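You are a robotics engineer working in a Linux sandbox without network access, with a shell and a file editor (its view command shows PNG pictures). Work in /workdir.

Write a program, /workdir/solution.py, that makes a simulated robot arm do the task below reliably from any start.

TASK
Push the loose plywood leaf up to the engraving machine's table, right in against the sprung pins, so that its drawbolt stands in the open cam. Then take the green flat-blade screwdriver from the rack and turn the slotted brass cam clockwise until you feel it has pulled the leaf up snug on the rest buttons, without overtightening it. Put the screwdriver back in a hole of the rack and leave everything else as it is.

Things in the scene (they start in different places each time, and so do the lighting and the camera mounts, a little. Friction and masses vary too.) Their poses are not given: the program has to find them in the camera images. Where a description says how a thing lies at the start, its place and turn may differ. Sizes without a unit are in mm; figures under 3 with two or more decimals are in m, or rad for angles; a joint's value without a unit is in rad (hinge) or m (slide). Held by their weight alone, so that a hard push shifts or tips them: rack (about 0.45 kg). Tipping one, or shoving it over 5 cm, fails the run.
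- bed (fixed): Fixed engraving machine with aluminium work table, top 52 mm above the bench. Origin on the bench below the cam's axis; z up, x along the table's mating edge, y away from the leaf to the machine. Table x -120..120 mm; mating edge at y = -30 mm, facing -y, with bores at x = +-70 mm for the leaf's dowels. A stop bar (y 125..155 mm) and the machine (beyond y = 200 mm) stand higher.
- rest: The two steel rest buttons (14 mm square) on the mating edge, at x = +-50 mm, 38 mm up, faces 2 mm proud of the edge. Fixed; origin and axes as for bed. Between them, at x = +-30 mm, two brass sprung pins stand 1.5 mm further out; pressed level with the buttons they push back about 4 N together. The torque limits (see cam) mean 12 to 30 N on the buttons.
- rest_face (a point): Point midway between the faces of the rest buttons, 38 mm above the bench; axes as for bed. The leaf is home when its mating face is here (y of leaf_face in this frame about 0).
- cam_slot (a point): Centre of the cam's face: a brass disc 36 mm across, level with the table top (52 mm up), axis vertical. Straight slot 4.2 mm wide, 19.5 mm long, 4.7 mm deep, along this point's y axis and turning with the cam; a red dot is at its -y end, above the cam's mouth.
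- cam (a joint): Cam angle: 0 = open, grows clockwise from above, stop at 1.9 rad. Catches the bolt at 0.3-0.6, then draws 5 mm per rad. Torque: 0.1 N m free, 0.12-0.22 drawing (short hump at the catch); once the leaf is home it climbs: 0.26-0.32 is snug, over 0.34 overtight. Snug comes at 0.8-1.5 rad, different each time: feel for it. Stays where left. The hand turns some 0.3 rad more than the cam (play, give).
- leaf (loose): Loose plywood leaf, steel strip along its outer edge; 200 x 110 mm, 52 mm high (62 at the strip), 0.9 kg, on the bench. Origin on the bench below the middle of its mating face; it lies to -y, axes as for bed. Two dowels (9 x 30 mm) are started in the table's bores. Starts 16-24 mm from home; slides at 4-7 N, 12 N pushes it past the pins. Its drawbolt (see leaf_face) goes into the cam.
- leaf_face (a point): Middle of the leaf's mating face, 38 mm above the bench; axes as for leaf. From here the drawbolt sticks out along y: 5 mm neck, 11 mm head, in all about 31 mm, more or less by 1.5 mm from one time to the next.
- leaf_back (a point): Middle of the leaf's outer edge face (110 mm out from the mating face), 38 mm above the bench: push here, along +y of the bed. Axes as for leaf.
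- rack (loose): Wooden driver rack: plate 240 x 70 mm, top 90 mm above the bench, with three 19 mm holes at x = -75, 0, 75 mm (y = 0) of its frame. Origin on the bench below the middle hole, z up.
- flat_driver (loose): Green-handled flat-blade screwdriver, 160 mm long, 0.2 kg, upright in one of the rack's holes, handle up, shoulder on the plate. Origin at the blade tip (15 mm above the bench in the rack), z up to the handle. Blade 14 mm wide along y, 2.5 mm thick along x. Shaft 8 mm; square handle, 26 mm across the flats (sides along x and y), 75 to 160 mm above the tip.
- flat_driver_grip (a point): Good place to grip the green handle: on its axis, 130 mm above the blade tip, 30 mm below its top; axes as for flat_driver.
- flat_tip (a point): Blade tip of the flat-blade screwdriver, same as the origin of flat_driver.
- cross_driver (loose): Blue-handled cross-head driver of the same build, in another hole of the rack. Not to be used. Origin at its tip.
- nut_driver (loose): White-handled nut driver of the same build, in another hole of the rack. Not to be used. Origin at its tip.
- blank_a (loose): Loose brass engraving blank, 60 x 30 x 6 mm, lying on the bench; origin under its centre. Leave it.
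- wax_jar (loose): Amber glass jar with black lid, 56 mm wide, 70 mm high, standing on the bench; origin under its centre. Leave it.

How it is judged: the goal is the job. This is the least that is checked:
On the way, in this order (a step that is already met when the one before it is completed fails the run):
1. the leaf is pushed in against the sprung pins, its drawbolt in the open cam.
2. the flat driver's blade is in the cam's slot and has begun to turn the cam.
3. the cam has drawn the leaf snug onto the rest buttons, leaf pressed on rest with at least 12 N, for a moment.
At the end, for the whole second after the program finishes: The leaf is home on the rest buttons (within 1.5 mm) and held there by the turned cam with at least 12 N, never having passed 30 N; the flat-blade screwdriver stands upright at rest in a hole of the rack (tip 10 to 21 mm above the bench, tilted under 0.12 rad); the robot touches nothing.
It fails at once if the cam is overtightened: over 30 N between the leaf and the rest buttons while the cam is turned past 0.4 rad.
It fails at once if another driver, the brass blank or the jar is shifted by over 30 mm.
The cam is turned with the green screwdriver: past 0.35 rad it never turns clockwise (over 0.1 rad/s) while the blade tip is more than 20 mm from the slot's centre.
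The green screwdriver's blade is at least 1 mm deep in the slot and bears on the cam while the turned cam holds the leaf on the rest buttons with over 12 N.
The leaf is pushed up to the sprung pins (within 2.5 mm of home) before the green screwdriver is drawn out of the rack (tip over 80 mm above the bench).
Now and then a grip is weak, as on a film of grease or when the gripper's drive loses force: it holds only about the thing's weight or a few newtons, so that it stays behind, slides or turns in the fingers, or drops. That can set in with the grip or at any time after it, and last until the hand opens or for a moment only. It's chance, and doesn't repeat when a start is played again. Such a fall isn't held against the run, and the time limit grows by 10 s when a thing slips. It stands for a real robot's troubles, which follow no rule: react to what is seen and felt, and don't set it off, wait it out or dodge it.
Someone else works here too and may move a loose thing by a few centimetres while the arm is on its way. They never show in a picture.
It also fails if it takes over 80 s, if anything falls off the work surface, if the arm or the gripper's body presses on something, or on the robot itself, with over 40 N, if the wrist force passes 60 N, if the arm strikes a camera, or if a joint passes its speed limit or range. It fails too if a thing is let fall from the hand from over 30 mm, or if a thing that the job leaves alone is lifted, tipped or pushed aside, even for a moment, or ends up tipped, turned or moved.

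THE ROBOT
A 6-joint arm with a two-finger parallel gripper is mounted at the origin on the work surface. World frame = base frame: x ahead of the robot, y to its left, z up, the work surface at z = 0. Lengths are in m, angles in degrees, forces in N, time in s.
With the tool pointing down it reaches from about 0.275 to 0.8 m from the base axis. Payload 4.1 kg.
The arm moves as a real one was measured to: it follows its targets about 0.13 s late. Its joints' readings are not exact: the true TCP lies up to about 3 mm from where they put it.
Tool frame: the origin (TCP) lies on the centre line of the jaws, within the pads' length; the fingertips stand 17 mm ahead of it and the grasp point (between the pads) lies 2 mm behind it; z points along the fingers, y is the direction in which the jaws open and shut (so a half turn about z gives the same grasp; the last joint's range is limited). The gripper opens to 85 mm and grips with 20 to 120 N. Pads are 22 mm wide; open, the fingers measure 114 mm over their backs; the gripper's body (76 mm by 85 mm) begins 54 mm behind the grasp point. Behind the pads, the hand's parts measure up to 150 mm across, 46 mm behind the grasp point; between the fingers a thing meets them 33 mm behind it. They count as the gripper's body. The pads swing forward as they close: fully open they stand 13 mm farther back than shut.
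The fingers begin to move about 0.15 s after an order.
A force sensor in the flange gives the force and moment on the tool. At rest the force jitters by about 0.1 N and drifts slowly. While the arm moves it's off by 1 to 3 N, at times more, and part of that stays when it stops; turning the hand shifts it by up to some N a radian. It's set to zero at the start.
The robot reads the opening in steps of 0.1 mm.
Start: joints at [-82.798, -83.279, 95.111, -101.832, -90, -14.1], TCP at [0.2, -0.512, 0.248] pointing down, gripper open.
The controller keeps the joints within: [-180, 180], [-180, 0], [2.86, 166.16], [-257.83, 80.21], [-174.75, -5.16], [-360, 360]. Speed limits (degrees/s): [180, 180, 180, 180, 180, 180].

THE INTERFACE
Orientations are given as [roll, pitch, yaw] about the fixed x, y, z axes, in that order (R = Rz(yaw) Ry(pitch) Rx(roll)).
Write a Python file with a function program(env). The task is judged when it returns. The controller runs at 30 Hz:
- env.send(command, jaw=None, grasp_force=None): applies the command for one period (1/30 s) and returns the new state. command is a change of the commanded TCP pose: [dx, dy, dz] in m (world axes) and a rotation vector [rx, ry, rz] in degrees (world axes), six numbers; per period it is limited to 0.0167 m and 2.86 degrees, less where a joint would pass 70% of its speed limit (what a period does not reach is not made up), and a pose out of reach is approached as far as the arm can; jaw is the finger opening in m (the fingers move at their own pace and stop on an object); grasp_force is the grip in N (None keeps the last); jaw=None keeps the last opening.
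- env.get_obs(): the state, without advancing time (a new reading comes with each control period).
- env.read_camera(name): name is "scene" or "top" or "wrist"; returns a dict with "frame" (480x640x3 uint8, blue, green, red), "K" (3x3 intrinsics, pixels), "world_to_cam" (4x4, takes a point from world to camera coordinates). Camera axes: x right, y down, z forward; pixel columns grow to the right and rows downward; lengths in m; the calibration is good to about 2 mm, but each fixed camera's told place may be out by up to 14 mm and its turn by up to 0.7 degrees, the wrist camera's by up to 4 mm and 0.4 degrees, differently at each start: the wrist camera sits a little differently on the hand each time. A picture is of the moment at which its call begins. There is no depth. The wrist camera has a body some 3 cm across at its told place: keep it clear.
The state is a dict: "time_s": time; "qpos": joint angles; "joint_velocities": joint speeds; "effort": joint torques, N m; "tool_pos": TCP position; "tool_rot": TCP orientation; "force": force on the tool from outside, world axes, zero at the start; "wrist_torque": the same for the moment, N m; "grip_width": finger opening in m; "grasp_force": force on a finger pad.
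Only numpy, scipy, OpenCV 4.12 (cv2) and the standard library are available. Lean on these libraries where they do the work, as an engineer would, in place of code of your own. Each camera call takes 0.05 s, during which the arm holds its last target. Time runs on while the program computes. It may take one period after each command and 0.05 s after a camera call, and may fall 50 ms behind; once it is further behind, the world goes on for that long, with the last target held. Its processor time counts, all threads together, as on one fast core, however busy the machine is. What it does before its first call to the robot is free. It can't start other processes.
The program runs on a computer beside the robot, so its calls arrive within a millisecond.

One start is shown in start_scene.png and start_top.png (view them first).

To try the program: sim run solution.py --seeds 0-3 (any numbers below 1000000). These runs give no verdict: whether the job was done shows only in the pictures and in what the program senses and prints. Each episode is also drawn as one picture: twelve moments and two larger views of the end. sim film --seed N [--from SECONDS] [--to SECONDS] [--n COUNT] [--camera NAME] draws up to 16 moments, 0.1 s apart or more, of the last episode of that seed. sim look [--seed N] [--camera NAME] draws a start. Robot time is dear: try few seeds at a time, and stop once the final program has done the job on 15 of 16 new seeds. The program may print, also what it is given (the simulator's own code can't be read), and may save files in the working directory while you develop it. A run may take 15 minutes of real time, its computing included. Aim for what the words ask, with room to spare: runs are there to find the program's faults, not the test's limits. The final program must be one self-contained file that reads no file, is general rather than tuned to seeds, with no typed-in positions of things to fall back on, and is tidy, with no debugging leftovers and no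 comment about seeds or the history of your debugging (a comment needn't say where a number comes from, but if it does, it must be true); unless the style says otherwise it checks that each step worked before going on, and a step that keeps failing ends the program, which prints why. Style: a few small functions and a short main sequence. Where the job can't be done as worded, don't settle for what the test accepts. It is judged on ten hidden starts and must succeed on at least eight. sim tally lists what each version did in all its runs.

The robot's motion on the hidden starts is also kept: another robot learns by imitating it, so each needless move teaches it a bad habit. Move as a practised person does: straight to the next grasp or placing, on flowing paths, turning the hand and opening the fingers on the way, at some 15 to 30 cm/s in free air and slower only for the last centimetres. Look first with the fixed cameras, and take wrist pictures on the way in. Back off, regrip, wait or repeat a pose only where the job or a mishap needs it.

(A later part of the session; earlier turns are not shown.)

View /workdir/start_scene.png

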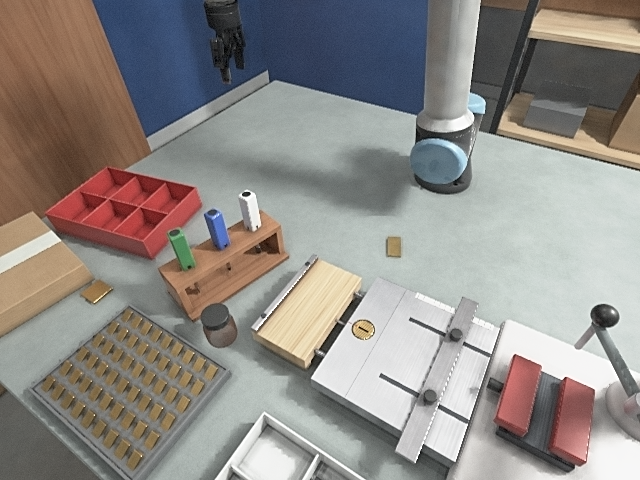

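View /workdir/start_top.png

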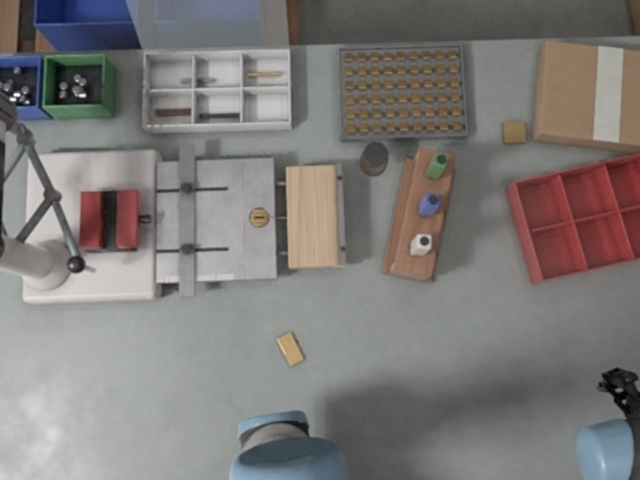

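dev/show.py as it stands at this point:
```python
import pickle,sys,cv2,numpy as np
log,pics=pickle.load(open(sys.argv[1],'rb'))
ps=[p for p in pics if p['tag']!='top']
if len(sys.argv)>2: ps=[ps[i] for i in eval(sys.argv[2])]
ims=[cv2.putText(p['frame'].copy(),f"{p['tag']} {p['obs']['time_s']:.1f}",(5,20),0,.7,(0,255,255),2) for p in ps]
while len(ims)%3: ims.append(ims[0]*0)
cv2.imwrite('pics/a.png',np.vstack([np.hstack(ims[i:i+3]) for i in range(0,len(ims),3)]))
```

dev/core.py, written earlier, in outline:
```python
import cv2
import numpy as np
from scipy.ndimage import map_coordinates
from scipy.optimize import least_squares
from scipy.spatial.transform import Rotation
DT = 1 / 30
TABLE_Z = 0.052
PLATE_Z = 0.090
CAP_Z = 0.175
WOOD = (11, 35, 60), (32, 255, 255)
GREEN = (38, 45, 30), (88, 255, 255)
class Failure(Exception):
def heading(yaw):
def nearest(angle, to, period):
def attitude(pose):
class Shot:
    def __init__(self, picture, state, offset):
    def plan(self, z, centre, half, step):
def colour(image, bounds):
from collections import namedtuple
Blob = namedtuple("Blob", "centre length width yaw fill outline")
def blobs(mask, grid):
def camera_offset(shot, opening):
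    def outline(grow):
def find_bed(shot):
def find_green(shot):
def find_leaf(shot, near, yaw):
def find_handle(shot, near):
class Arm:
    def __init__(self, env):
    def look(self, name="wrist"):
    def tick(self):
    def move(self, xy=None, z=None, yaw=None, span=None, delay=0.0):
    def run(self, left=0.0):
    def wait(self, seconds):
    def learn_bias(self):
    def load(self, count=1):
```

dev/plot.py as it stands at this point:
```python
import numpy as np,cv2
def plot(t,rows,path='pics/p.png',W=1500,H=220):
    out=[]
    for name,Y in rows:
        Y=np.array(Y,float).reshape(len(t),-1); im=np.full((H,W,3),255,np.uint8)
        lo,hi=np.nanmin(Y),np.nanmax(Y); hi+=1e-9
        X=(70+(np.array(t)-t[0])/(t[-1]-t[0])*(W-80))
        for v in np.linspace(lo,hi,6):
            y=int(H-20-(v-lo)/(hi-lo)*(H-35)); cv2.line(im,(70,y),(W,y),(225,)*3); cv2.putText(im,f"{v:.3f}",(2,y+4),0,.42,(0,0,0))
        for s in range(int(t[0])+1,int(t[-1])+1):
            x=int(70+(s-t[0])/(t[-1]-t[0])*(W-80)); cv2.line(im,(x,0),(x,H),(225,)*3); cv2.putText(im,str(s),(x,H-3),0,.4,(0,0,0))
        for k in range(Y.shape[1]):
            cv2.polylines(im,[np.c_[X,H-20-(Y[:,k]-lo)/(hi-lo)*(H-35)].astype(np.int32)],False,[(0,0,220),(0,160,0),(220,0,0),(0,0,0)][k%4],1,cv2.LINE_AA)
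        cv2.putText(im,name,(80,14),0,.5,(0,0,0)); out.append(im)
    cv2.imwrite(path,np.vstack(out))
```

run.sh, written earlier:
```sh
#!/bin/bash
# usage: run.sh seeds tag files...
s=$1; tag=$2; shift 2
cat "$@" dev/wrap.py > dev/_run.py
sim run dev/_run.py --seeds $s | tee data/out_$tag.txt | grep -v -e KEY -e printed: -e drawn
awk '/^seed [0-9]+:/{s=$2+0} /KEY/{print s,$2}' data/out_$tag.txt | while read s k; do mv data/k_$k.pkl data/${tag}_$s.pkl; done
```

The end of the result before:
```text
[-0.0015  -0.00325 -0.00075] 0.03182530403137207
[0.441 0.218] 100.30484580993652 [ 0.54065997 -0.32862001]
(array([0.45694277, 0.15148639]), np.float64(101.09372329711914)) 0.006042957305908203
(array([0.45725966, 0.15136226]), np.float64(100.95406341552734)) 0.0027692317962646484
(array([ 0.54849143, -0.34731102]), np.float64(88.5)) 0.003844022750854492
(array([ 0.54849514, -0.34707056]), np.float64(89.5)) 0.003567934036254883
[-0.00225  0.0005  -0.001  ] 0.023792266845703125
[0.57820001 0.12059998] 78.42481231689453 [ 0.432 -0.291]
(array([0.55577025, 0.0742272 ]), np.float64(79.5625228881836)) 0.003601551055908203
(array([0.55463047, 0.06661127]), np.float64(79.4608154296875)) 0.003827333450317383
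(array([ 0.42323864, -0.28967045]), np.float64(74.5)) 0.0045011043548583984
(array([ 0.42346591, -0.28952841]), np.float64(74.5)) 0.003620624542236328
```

```bash
cd /workdir; cat > dev/e2.py <<'E'

def program(env):
    arm=Arm(env)
    top=arm.look('top'); arm.offset=camera_offset(arm.look(),arm.state['grip_width'])
    cam,yaw=find_bed(top); green=find_green(top)
    face=cam-heading(yaw)*.052
    arm.jaw,arm.grip=0,40
    arm.move(face-heading(yaw)*.133,z=.21,yaw=yaw); arm.run(.35)
    face,yaw=find_leaf(arm.look(),face,yaw); d=heading(yaw)
    print(face,yaw,(cam-face)@d)
    arm.move(face-d*.131,yaw=yaw,span=.6); arm.move(z=.05); arm.run(); arm.learn_bias(); arm.wait(.2); arm.tare(4)
    for i in range(200):
        arm.goal[:2]+=d*(.02 if i<36 else .006)*DT; arm.tick()
        if -arm.load(2)[:2]@d>15: break
    arm.wait(.5); print('end',(arm.state['tool_pos'][:2]-face)@d+.121, arm.load(5))
    arm.move(arm.goal[:2]-d*.01); arm.move(z=.22,delay=.1); arm.run(.35); arm.look(); arm.jaw=.055
    arm.move(green,yaw=90); arm.run(.25)
    green,gy=find_handle(arm.look(),green); gy=nearest(gy,90,90); print(green,gy)
    arm.move(green,yaw=gy,span=.5); arm.run(.15)
    green,gy=find_handle(arm.look(),green); gy=nearest(gy,90,90); print(green,gy)
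    arm.move(green,yaw=gy,span=.3); arm.move(z=.149); arm.run()
    arm.jaw,arm.grip=0,80; arm.wait(.8); print(arm.state['grip_width'],arm.state['grasp_force']); arm.look()
    arm.move(z=.25); arm.run(); arm.wait(.2); arm.look()
    cam=face+d*.052
    arm.move(cam,yaw=yaw); 
    for l in (1.2,.8,.4,0): arm.run(l); arm.look()
    arm.move(z=.205); arm.run(); arm.wait(.3); arm.look()
    arm.move(z=.192); arm.run(); arm.wait(.3); arm.look()
    arm.move(z=.25); arm.run(.2)
    arm.move(green,yaw=gy-90)
    for l in (.8,.5,.3,0): arm.run(l); arm.look()
    arm.wait(.3)
E
dev/run.sh 2-4 e2 dev/core.py dev/e2.py; python3 dev/show.py data/e2_2.pkl "range(1,18)"
```

View /workdir/pics/a.png

```text
seed 2: ran (19.98 s)
  peaks (forces smoothed over 0.04 s; joint_speed as a share of its limit): {'wrist_N': 20.13, 'joint_speed': 0.25}
    [0.5243 0.1207] 81.00621032714844 0.054063113998809864
    end 0.01749227407633909 [ -4.7302 -20.0435   1.5185  -4.8986   1.2286   0.0269]
    [ 0.4783 -0.2617] 102.5
    [ 0.478 -0.261] 94.5
    0.026344 73.15291933715343
seed 3: ran (11.33 s)
  peaks (forces smoothed over 0.04 s; joint_speed as a share of its limit): {'wrist_N': 19.84, 'joint_speed': 0.24}
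    Traceback (most recent call last):
      File "/workdir/dev/_run.py", line 242, in program
        try: _program(e)
             ~~~~~~~~^^^
      File "/workdir/dev/_run.py", line 213, in program
        green,gy=find_handle(arm.look(),green); gy=nearest(gy,90,90); print(green,gy)
        ^^^^^^^^
    TypeError: cannot unpack non-iterable NoneType object
    [0.5957 0.1038] 92.20259809494019 0.04107598775737731
    end 0.021461480408602504 [  1.7247 -20.1167  -0.0466  -5.0659  -0.5363   0.0064]
seed 4: ran (21.32 s)
  peaks (forces smoothed over 0.04 s; joint_speed as a share of its limit): {'wrist_N': 19.88, 'joint_speed': 0.37}
    [0.5836 0.0868] 80.94210815429688 0.04834926602992371
    end 0.020726302418697773 [ -5.5616 -20.4225   2.3418  -4.7906   1.5276   0.0351]
    [ 0.6036 -0.349 ] 113.5
    [ 0.6033 -0.3489] 106.5
    0.026047999999999998 74.28793413564563
3 run
```

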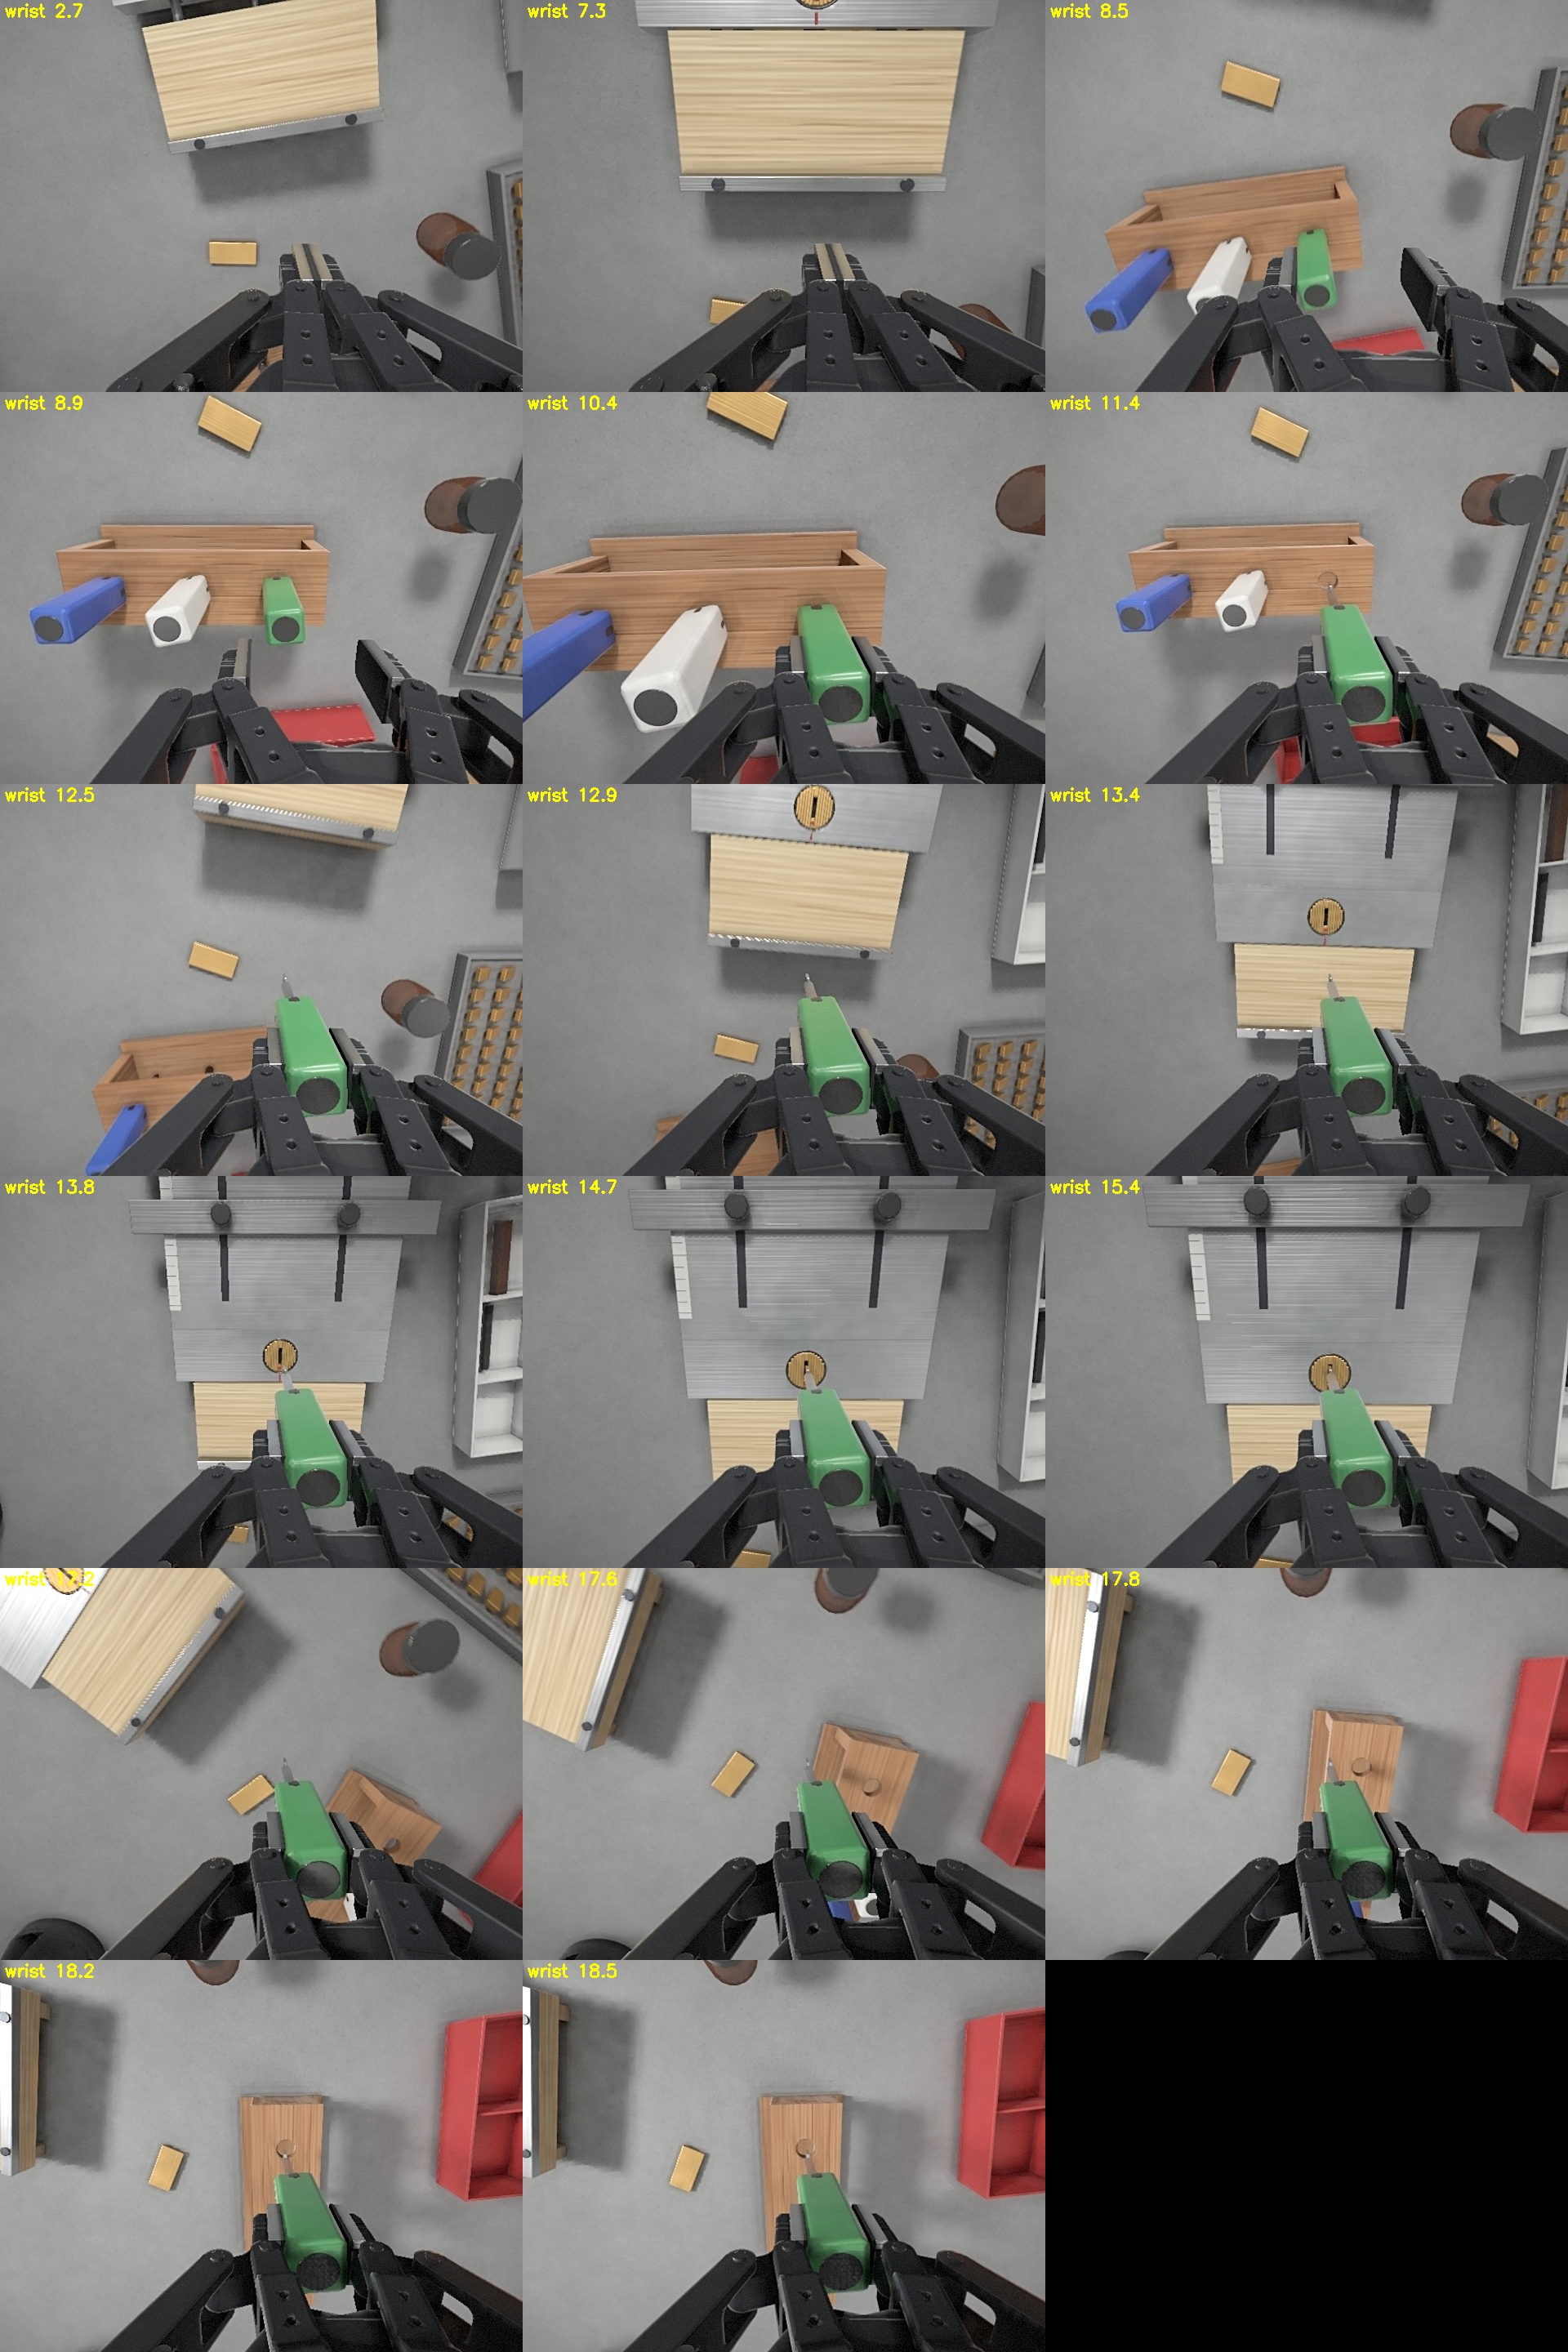

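```bash
cd /workdir; python3 - <<'E'
import sys,glob,pickle,time;sys.path.insert(0,'dev')
from core import *; from plot import plot
ims=[]
for s in (2,4):
    log,pics=pickle.load(open(f'data/e2_{s}.pkl','rb'))
    ims.append(np.hstack([cv2.resize(pics[i]['frame'][200:280,320:380],None,fx=5,fy=5,interpolation=cv2.INTER_CUBIC) for i in (7,8,10,12,13,17)]))
r=[]
for s in (2,3,4):
    log,pics=pickle.load(open(f'data/e2_{s}.pkl','rb'))
    for i in (4,5): r.append(cv2.resize(pics[i]['frame'][170:420,260:450],(300,400)))
ims.append(np.hstack(r))
cv2.imwrite('pics/a.png',np.vstack(ims))
rows=[]
for s in (2,3,4):
    log,pics=pickle.load(open(f'data/e2_{s}.pkl','rb')); log=log[95:215]
    g=lambda k:np.array([l[k] for l in log])
    rows+=[('F',g('force')),('T',g('wrist_torque'))]
rows.append(('y',np.c_[g('tool_pos')[:,1],g('cmd')[:,1]-.5124]))
plot(g('time_s'),rows,H=170)
E
```

View /workdir/pics/a.png

View /workdir/pics/p.png

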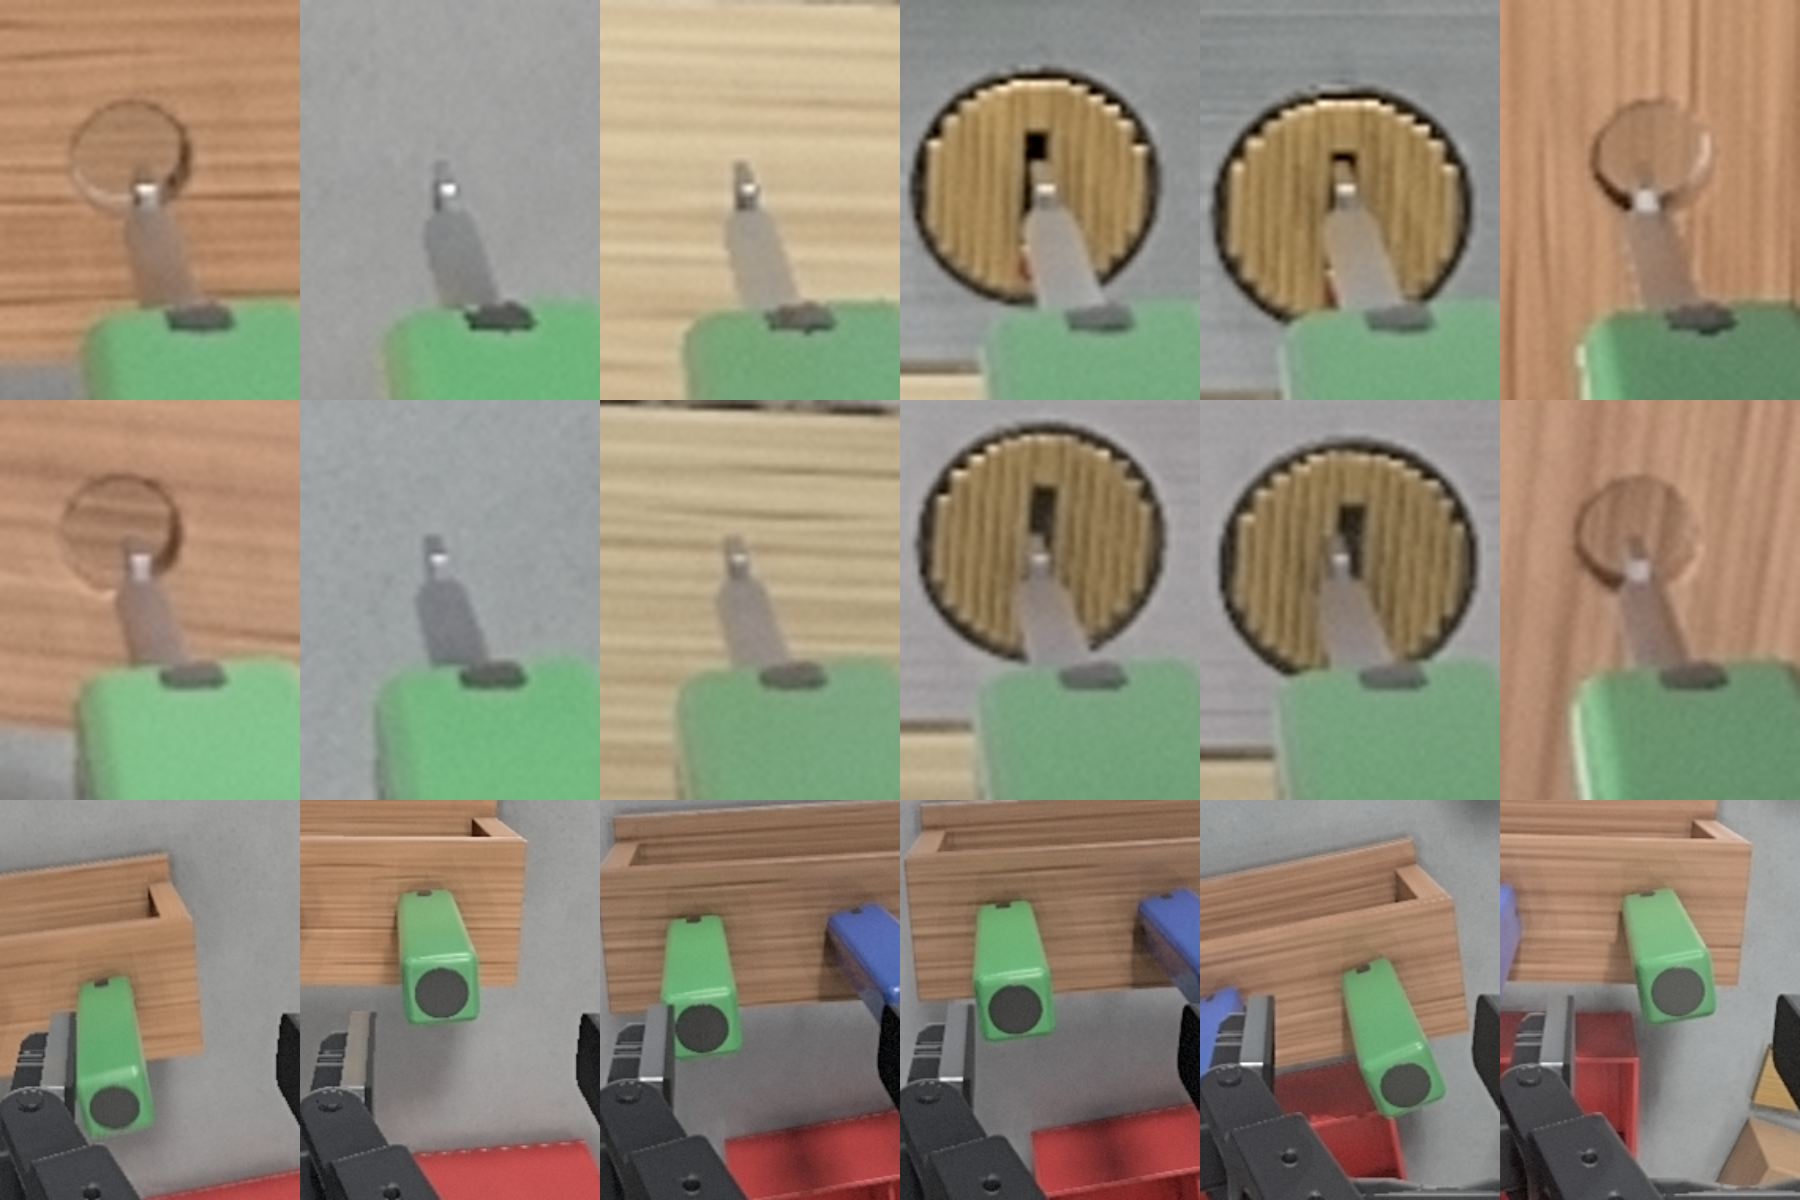

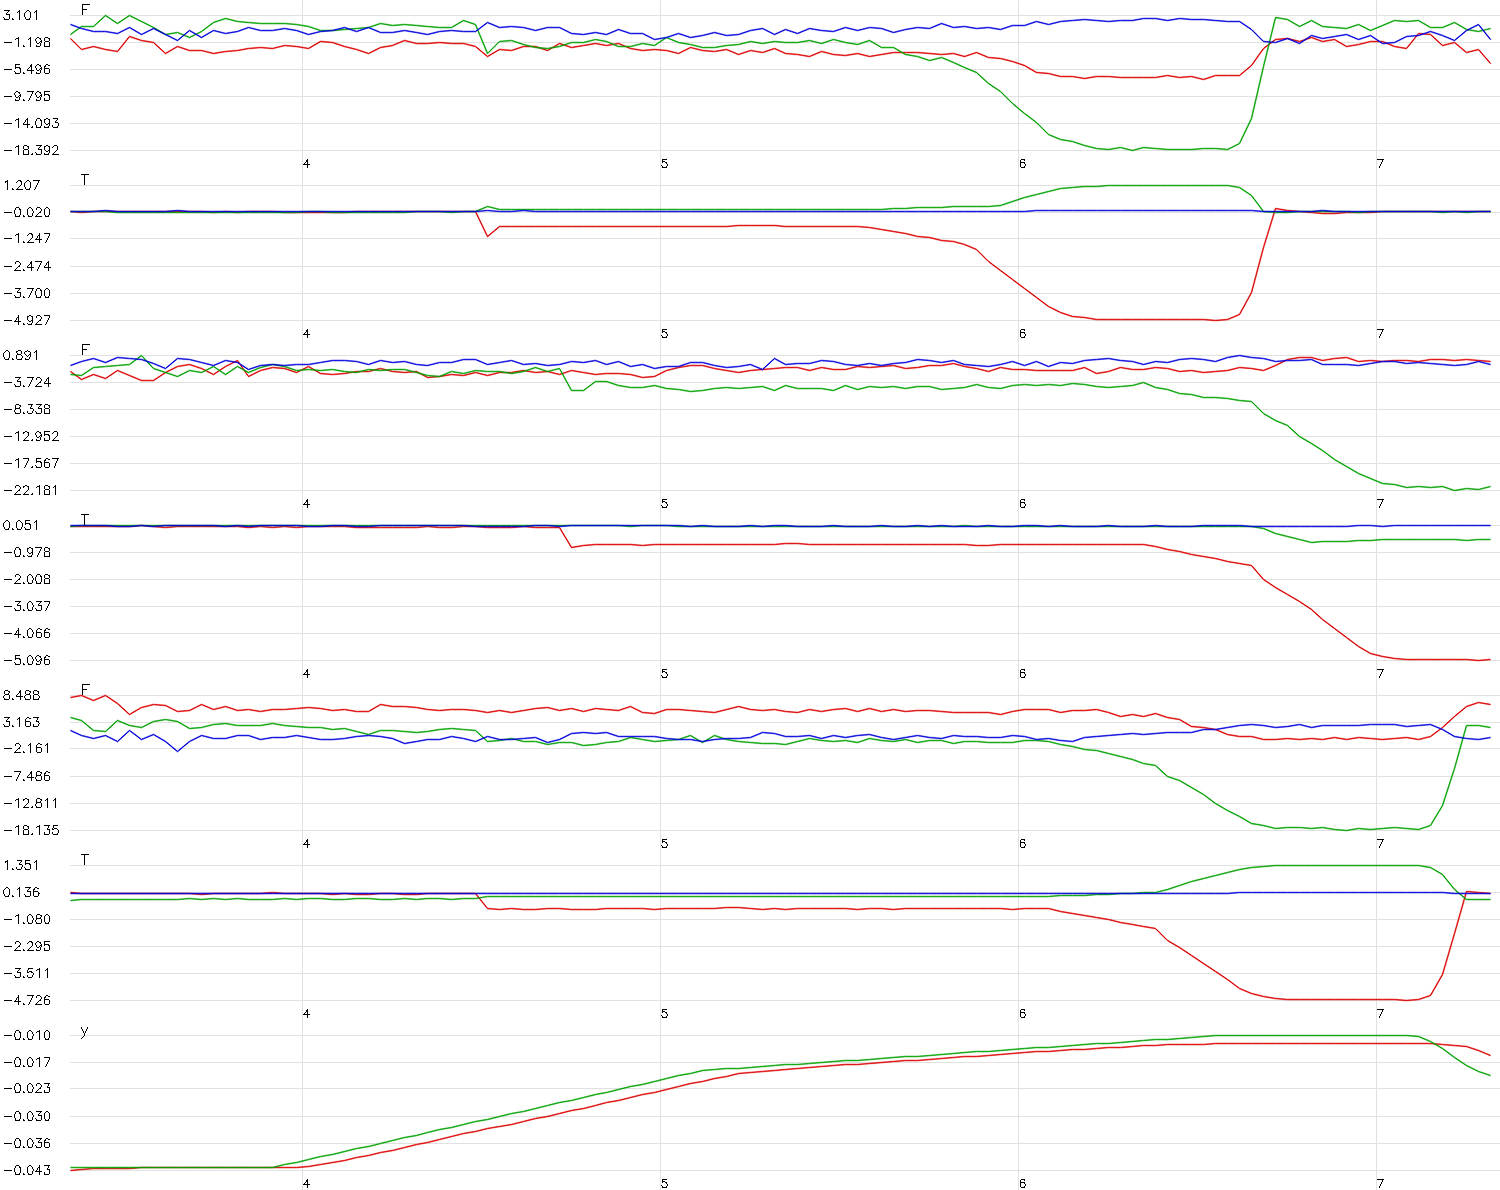

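```bash
cd /workdir; cat > dev/vis.py <<'E'
from core import *
import itertools
BRASS=(11,70,40),(32,255,255)
RACKWOOD=(3,50,30),(22,255,255)
def project(matrix, points):
    q = points @ matrix[:, :3].T + matrix[:, 3]
    return q[..., :2] / q[..., 2:]
def box(hx,hy,lo,hi): return np.array(list(itertools.product((-hx,hx),(-hy,hy),(lo,hi))))
B=.0018
HANDLE=np.vstack([box(.013,.013-B,.075+B,.16-B),box(.013-B,.013,.075+B,.16-B),box(.013-B,.013-B,.075,.16)])
def fit_handle(shot, place, guess):
    """place(params) -> world points"""
    seen = project(shot.matrix, place(guess))
    mask = cv2.morphologyEx(colour(shot.frame, GREEN), cv2.MORPH_OPEN, np.ones((2,2), np.uint8),anchor=(0,0)) if 0 else colour(shot.frame, GREEN)
    size = cv2.contourArea(cv2.convexHull(seen.astype(np.float32)))
    cs=[c[:,0] for c in cv2.findContours(mask, cv2.RETR_EXTERNAL, cv2.CHAIN_APPROX_SIMPLE)[0] if .25*size<cv2.contourArea(c)<2*size]
    if not cs: return None
    outline=min(cs,key=lambda c:np.linalg.norm(c.mean(0)-seen.mean(0)))
    normals=heading(np.arange(0,360,6))
    reach=(outline@normals).max(0)
    def gaps(p): return (project(shot.matrix,place(p[:-1]))@normals).max(0)+p[-1]-reach
    p=np.r_[guess,0]
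    for loss in ('linear','cauchy'):
        r=least_squares(gaps,p,loss=loss,x_scale='jac',max_nfev=12,ftol=1e-3); p=r.x
    return p,np.median(abs(r.fun))
def standing(p): return HANDLE@Rotation.from_euler('z',p[2],degrees=True).as_matrix().T+[p[0],p[1],.015]
def held(shot):
    def f(p):
        R=Rotation.from_euler('y',180+p[2],degrees=True).as_matrix()
        return ((HANDLE-[0,0,.134])@R.T+[p[0],0,p[1]])@shot.tool[:3,:3].T+shot.tool[:3,3]
    return f
def find_hole(shot,near,half=.07):
    image,grid=shot.plan(PLATE_Z,near,half,.0005)
    g=cv2.GaussianBlur(np.log(cv2.cvtColor(image,cv2.COLOR_BGR2GRAY)+np.float32(10)),(0,0),1)
    gx,gy=cv2.Scharr(g,-1,1,0,scale=1/32),cv2.Scharr(g,-1,0,1,scale=1/32)
    n=gx*gx+gy*gy+.012**2
    v,u=np.mgrid[-32:33,-32:33]; r=np.hypot(u,v); a=np.arctan2(v,u)
    ring=np.exp(-(r-19)**2/2/1.2**2); ring/=ring.sum()
    sc=cv2.filter2D((gx*gx-gy*gy)/n,-1,ring*np.cos(2*a))+cv2.filter2D(2*gx*gy/n,-1,ring*np.sin(2*a))
    wood=cv2.filter2D(colour(image,RACKWOOD)/np.float32(255),-1,(r<30)/(r<30).sum())
    sc*=wood>.7
    _,best,_,at=cv2.minMaxLoc(sc)
    cv2.circle(sc,at,10,0,-1)
    return grid@[*at,1],best,sc.max()
def find_slot(shot,near):
    image,grid=shot.plan(TABLE_Z,near,.05,.00025)
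    mask=cv2.morphologyEx(colour(image,BRASS),cv2.MORPH_CLOSE,np.ones((7,7),np.uint8))
    d=[b for b in blobs(mask,grid) if .032<b.width and b.length<.042]
    if not d: return None
    image,grid=shot.plan(TABLE_Z,d[0].centre,.015,.0002)
    red=image[...,2].astype(np.float32); v,u=np.mgrid[-75:75,-75:75]; disc=np.hypot(u,v)<65
    dark,light=np.percentile(red[disc],[3,55])
    m=((red<(dark+light)/2)&disc).astype(np.uint8)
    m=cv2.morphologyEx(m,cv2.MORPH_OPEN,np.ones((5,5),np.uint8))
    c=max(cv2.findContours(m,cv2.RETR_EXTERNAL,cv2.CHAIN_APPROX_NONE)[0],key=cv2.contourArea)
    M=cv2.moments(c); _,wh,_=cv2.minAreaRect(c)
    return grid@[M['m10']/M['m00'],M['m01']/M['m00'],1]*1e3,np.degrees(np.arctan2(2*M['mu11'],M['mu20']-M['mu02'])/2)%180,np.array(wh)*.2,d[0].centre*1e3
def find_tip(shot,tip,dbg=None):
    step=.0002
    world=shot.tool[:3,:3]@tip+shot.tool[:3,3]
    grid=np.array([[step,0,tip[0]-.024],[0,step,tip[1]-.018],[0,0,tip[2]],[0,0,1]])
    H=shot.matrix@shot.tool@grid
    image=cv2.warpPerspective(shot.frame,H,(200,180),flags=cv2.INTER_LINEAR|cv2.WARP_INVERSE_MAP).astype(np.float32)
    back=np.median(image,axis=0)
    steel=np.linalg.norm(image-back,axis=2)
    steel=np.minimum(steel/np.percentile(steel,95),1).astype(np.float32)
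    to_plane=np.linalg.inv(H)@shot.matrix@shot.tool
    res=[]
    rod=np.array([[*(.004*heading(a)),z] for a in range(0,360,30) for z in (.014,.075)])
    for blade in (box(.007,.00125,0,.014),box(.00125,.007,0,.014)):
        t=np.zeros((180,200),np.uint8)
        for part in (blade,rod):
            cv2.fillConvexPoly(t,cv2.convexHull((project(to_plane,part*[1,1,-1]+tip)*16).astype(np.int32)),255,cv2.LINE_AA,4)
        t=cv2.GaussianBlur(t.astype(np.float32),(0,0),3)
        _,s,_,at=cv2.minMaxLoc(cv2.matchTemplate(steel,t[45:135,70:170],cv2.TM_CCOEFF_NORMED))
        res.append((round(s,3),(np.array(at)-(70,45))*step*1e3+tip[:2]*1e3))
        if dbg is not None and len(res)==1:
            t=np.roll(t,(at[1]-45,at[0]-70),(0,1)); im=image.astype(np.uint8); im2=im.copy()
            cv2.drawContours(im2,cv2.findContours((t>128).astype(np.uint8),0,1)[0],-1,(0,0,255))
            dbg.append(np.hstack([im,im2,cv2.cvtColor((steel*255).astype(np.uint8),8)]))
    return res
if __name__=='__main__':
  import pickle,time
  np.set_printoptions(precision=4,suppress=True,linewidth=160)
  dbg=[]
  for s,g in ((2,(.48,-.26)),(3,(.40,-.31)),(4,(.6,-.35))):
    log,pics=pickle.load(open(f'data/e2_{s}.pkl','rb'))
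    off=camera_offset(Shot(pics[1],pics[1]['obs'],np.zeros(3)),.0854); print('seed',s,off)
    S=[Shot(p,p['obs'],off) for p in pics]
    for i in (4,5):
        t=time.time();print(i,fit_handle(S[i],standing,[*g,90]),pics[i]['obs']['tool_rot'][2],time.time()-t)
    if s==3: continue
    for i in (6,7,8,10,12,17):
        t=time.time();print(i,fit_handle(S[i],held(S[i]),[0,0,0]),time.time()-t)
    for i in (7,8,9,10): t=time.time();print(i,find_tip(S[i],np.array([0,0,.134]),dbg),time.time()-t)
    for i in (9,10,11): t=time.time();print(i,find_slot(S[i],pics[12]['obs']['tool_pos']),time.time()-t)
    for i in (7,14,15,16,17,18): t=time.time();print(i,find_hole(S[i],g),time.time()-t)
  cv2.imwrite('pics/a.png',cv2.resize(np.hstack([np.vstack(dbg[:4]),np.vstack(dbg[4:])]),None,fx=1.5,fy=1.5))
E
python3 dev/vis.py
```

View /workdir/pics/a.png

```text
seed 2 [-0.003   0.      0.0003]
4 (array([  0.4783,  -0.2614, 103.6084,  -2.8374]), np.float64(0.48370638482781203)) 88.59210943337656 0.013245344161987305
5 (array([ 0.4782, -0.2609, 99.8373, -3.1337]), np.float64(0.4437608143069536)) 96.3524783931623 0.007585763931274414
6 (array([ 0.0025, -0.0007, -1.4444, -4.2557]), np.float64(1.1483353024054281)) 0.016087770462036133
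7 (array([ 0.0022,  0.0002, -1.7382, -3.7968]), np.float64(1.144419413572706)) 0.012254714965820312
8 (array([  0.0187,  -0.0218, -13.3883,   1.5512]), np.float64(0.5054591691705355)) 0.016187429428100586
10 (array([ 0.0106, -0.0098, -8.1815, -1.6381]), np.float64(0.8819910250003744)) 0.017333984375
12 (array([  0.0185,  -0.0212, -12.806 ,  -0.2464]), np.float64(0.6448354995055894)) 0.01448822021484375
17 (array([ 0.0008,  0.0015, -2.0299, -2.698 ]), np.float64(0.6192446506901348)) 0.01813983917236328
7 [(0.555, array([-9. ,  2.2])), (0.509, array([ 4. , -3.6]))] 0.010892629623413086
8 [(0.937, array([-0.4, -0.2])), (0.595, array([-3.2,  1. ]))] 0.00621795654296875
9 [(0.948, array([0.4, 0.2])), (0.604, array([-1.4,  0.8]))] 0.005841732025146484
10 [(0.916, array([-0.2,  0. ])), (0.542, array([ 5. , -1.2]))] 0.006369829177856445
9 (array([532.3318, 170.3219]), np.float64(79.92200379167755), array([17.5981,  4.0139]), array([532.2225, 170.2334])) 0.0052640438079833984
10 (array([532.5239, 170.3067]), np.float64(80.06258097799203), array([17.8662,  4.0808]), array([532.4576, 169.7722])) 0.005010366439819336
11 (array([532.7165, 169.8125]), np.float64(81.13420310050381), array([18.2156,  4.0375]), array([532.5781, 169.2745])) 0.003834962844848633
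7 (array([ 0.479 , -0.2595]), 0.4805619716644287, np.float32(0.25916666)) 0.01914501190185547
14 (array([ 0.479 , -0.2625]), 0.5157923698425293, np.float32(0.28192812)) 0.01876974105834961
15 (array([ 0.4785, -0.2625]), 0.6668939590454102, np.float32(0.39445135)) 0.017165660858154297
16 (array([ 0.4785, -0.261 ]), 0.6287472248077393, np.float32(0.29495767)) 0.017124176025390625
17 (array([ 0.479, -0.261]), 0.4735100567340851, np.float32(0.3471664)) 0.016619205474853516
18 (array([ 0.478, -0.262]), 0.49990490078926086, np.float32(0.30835074)) 0.017322063446044922
seed 3 [ 0.0005 -0.0005 -0.002 ]
4 (array([  0.4039,  -0.3001, 100.1084,  -2.6857]), np.float64(0.37166690600709273)) 90.17347288125488 0.005084514617919922
5 (array([ 0.4036, -0.3002, 98.6536, -2.5673]), np.float64(0.30443683585171755)) 90.12121921811305 0.005116701126098633
seed 4 [ 0.0008 -0.0005  0.0033]
4 (array([  0.6034,  -0.3483, 113.4918,  -3.0387]), np.float64(0.42524201024320973)) 88.99088806362586 0.0056915283203125
5 (array([  0.6031,  -0.3487, 110.9715,  -3.0859]), np.float64(0.31438632165240676)) 101.99863407366766 0.0047070980072021484
6 (array([  0.0201,  -0.0248, -13.5686,   0.51  ]), np.float64(0.7999707187647118)) 0.009148359298706055
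7 (array([  0.0194,  -0.0241, -12.9321,   0.0378]), np.float64(1.1941292160992845)) 0.009439945220947266
8 (array([  0.0198,  -0.0268, -13.05  ,   1.7008]), np.float64(1.966301685054873)) 0.012735843658447266
10 (array([  0.0186,  -0.0234, -12.8249,   1.1934]), np.float64(1.1997927317904384)) 0.011084556579589844
12 (array([ 0.0024, -0.0016, -1.9528, -4.406 ]), np.float64(0.7439925363513566)) 0.007791996002197266
17 (array([-0.0003,  0.003 , -1.4155, -2.4983]), np.float64(0.7432593189769534)) 0.009360790252685547
7 [(0.527, array([-8. ,  0.4])), (0.457, array([ 4. , -1.6]))] 0.004776477813720703
8 [(0.934, array([-0.4, -0.6])), (0.665, array([-2.4,  0.4]))] 0.004663228988647461
9 [(0.954, array([-0.2, -0.2])), (0.629, array([-1.8,  0.6]))] 0.004780769348144531
10 [(0.91, array([-0.8, -0.4])), (0.56, array([-0.8, -0.2]))] 0.004424095153808594
9 (array([592.2838, 137.6309]), np.float64(77.8572896406672), array([19.0489,  4.0374]), array([592.4329, 137.7742])) 0.003437519073486328
10 (array([593.1725, 138.1996]), np.float64(77.52328742954015), array([18.7626,  4.0969]), array([593.178 , 137.9248])) 0.003409147262573242
11 (array([593.6324, 138.2669]), np.float64(78.10076923078566), array([18.8107,  4.1316]), array([593.5105, 138.2729])) 0.0033376216888427734
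7 (array([ 0.6025, -0.3475]), 0.4278799295425415, np.float32(0.26631838)) 0.013661384582519531
14 (array([ 0.604 , -0.3475]), 0.6331061124801636, np.float32(0.33933923)) 0.013096332550048828
15 (array([ 0.6035, -0.349 ]), 0.720348596572876, np.float32(0.41342187)) 0.012118101119995117
16 (array([ 0.604 , -0.3485]), 0.6007152795791626, np.float32(0.30216342)) 0.012417793273925781
17 (array([ 0.6035, -0.347 ]), 0.5186032056808472, np.float32(0.29344967)) 0.012589693069458008
18 (array([ 0.6035, -0.3475]), 0.5566895008087158, np.float32(0.2836163)) 0.012439727783203125
```

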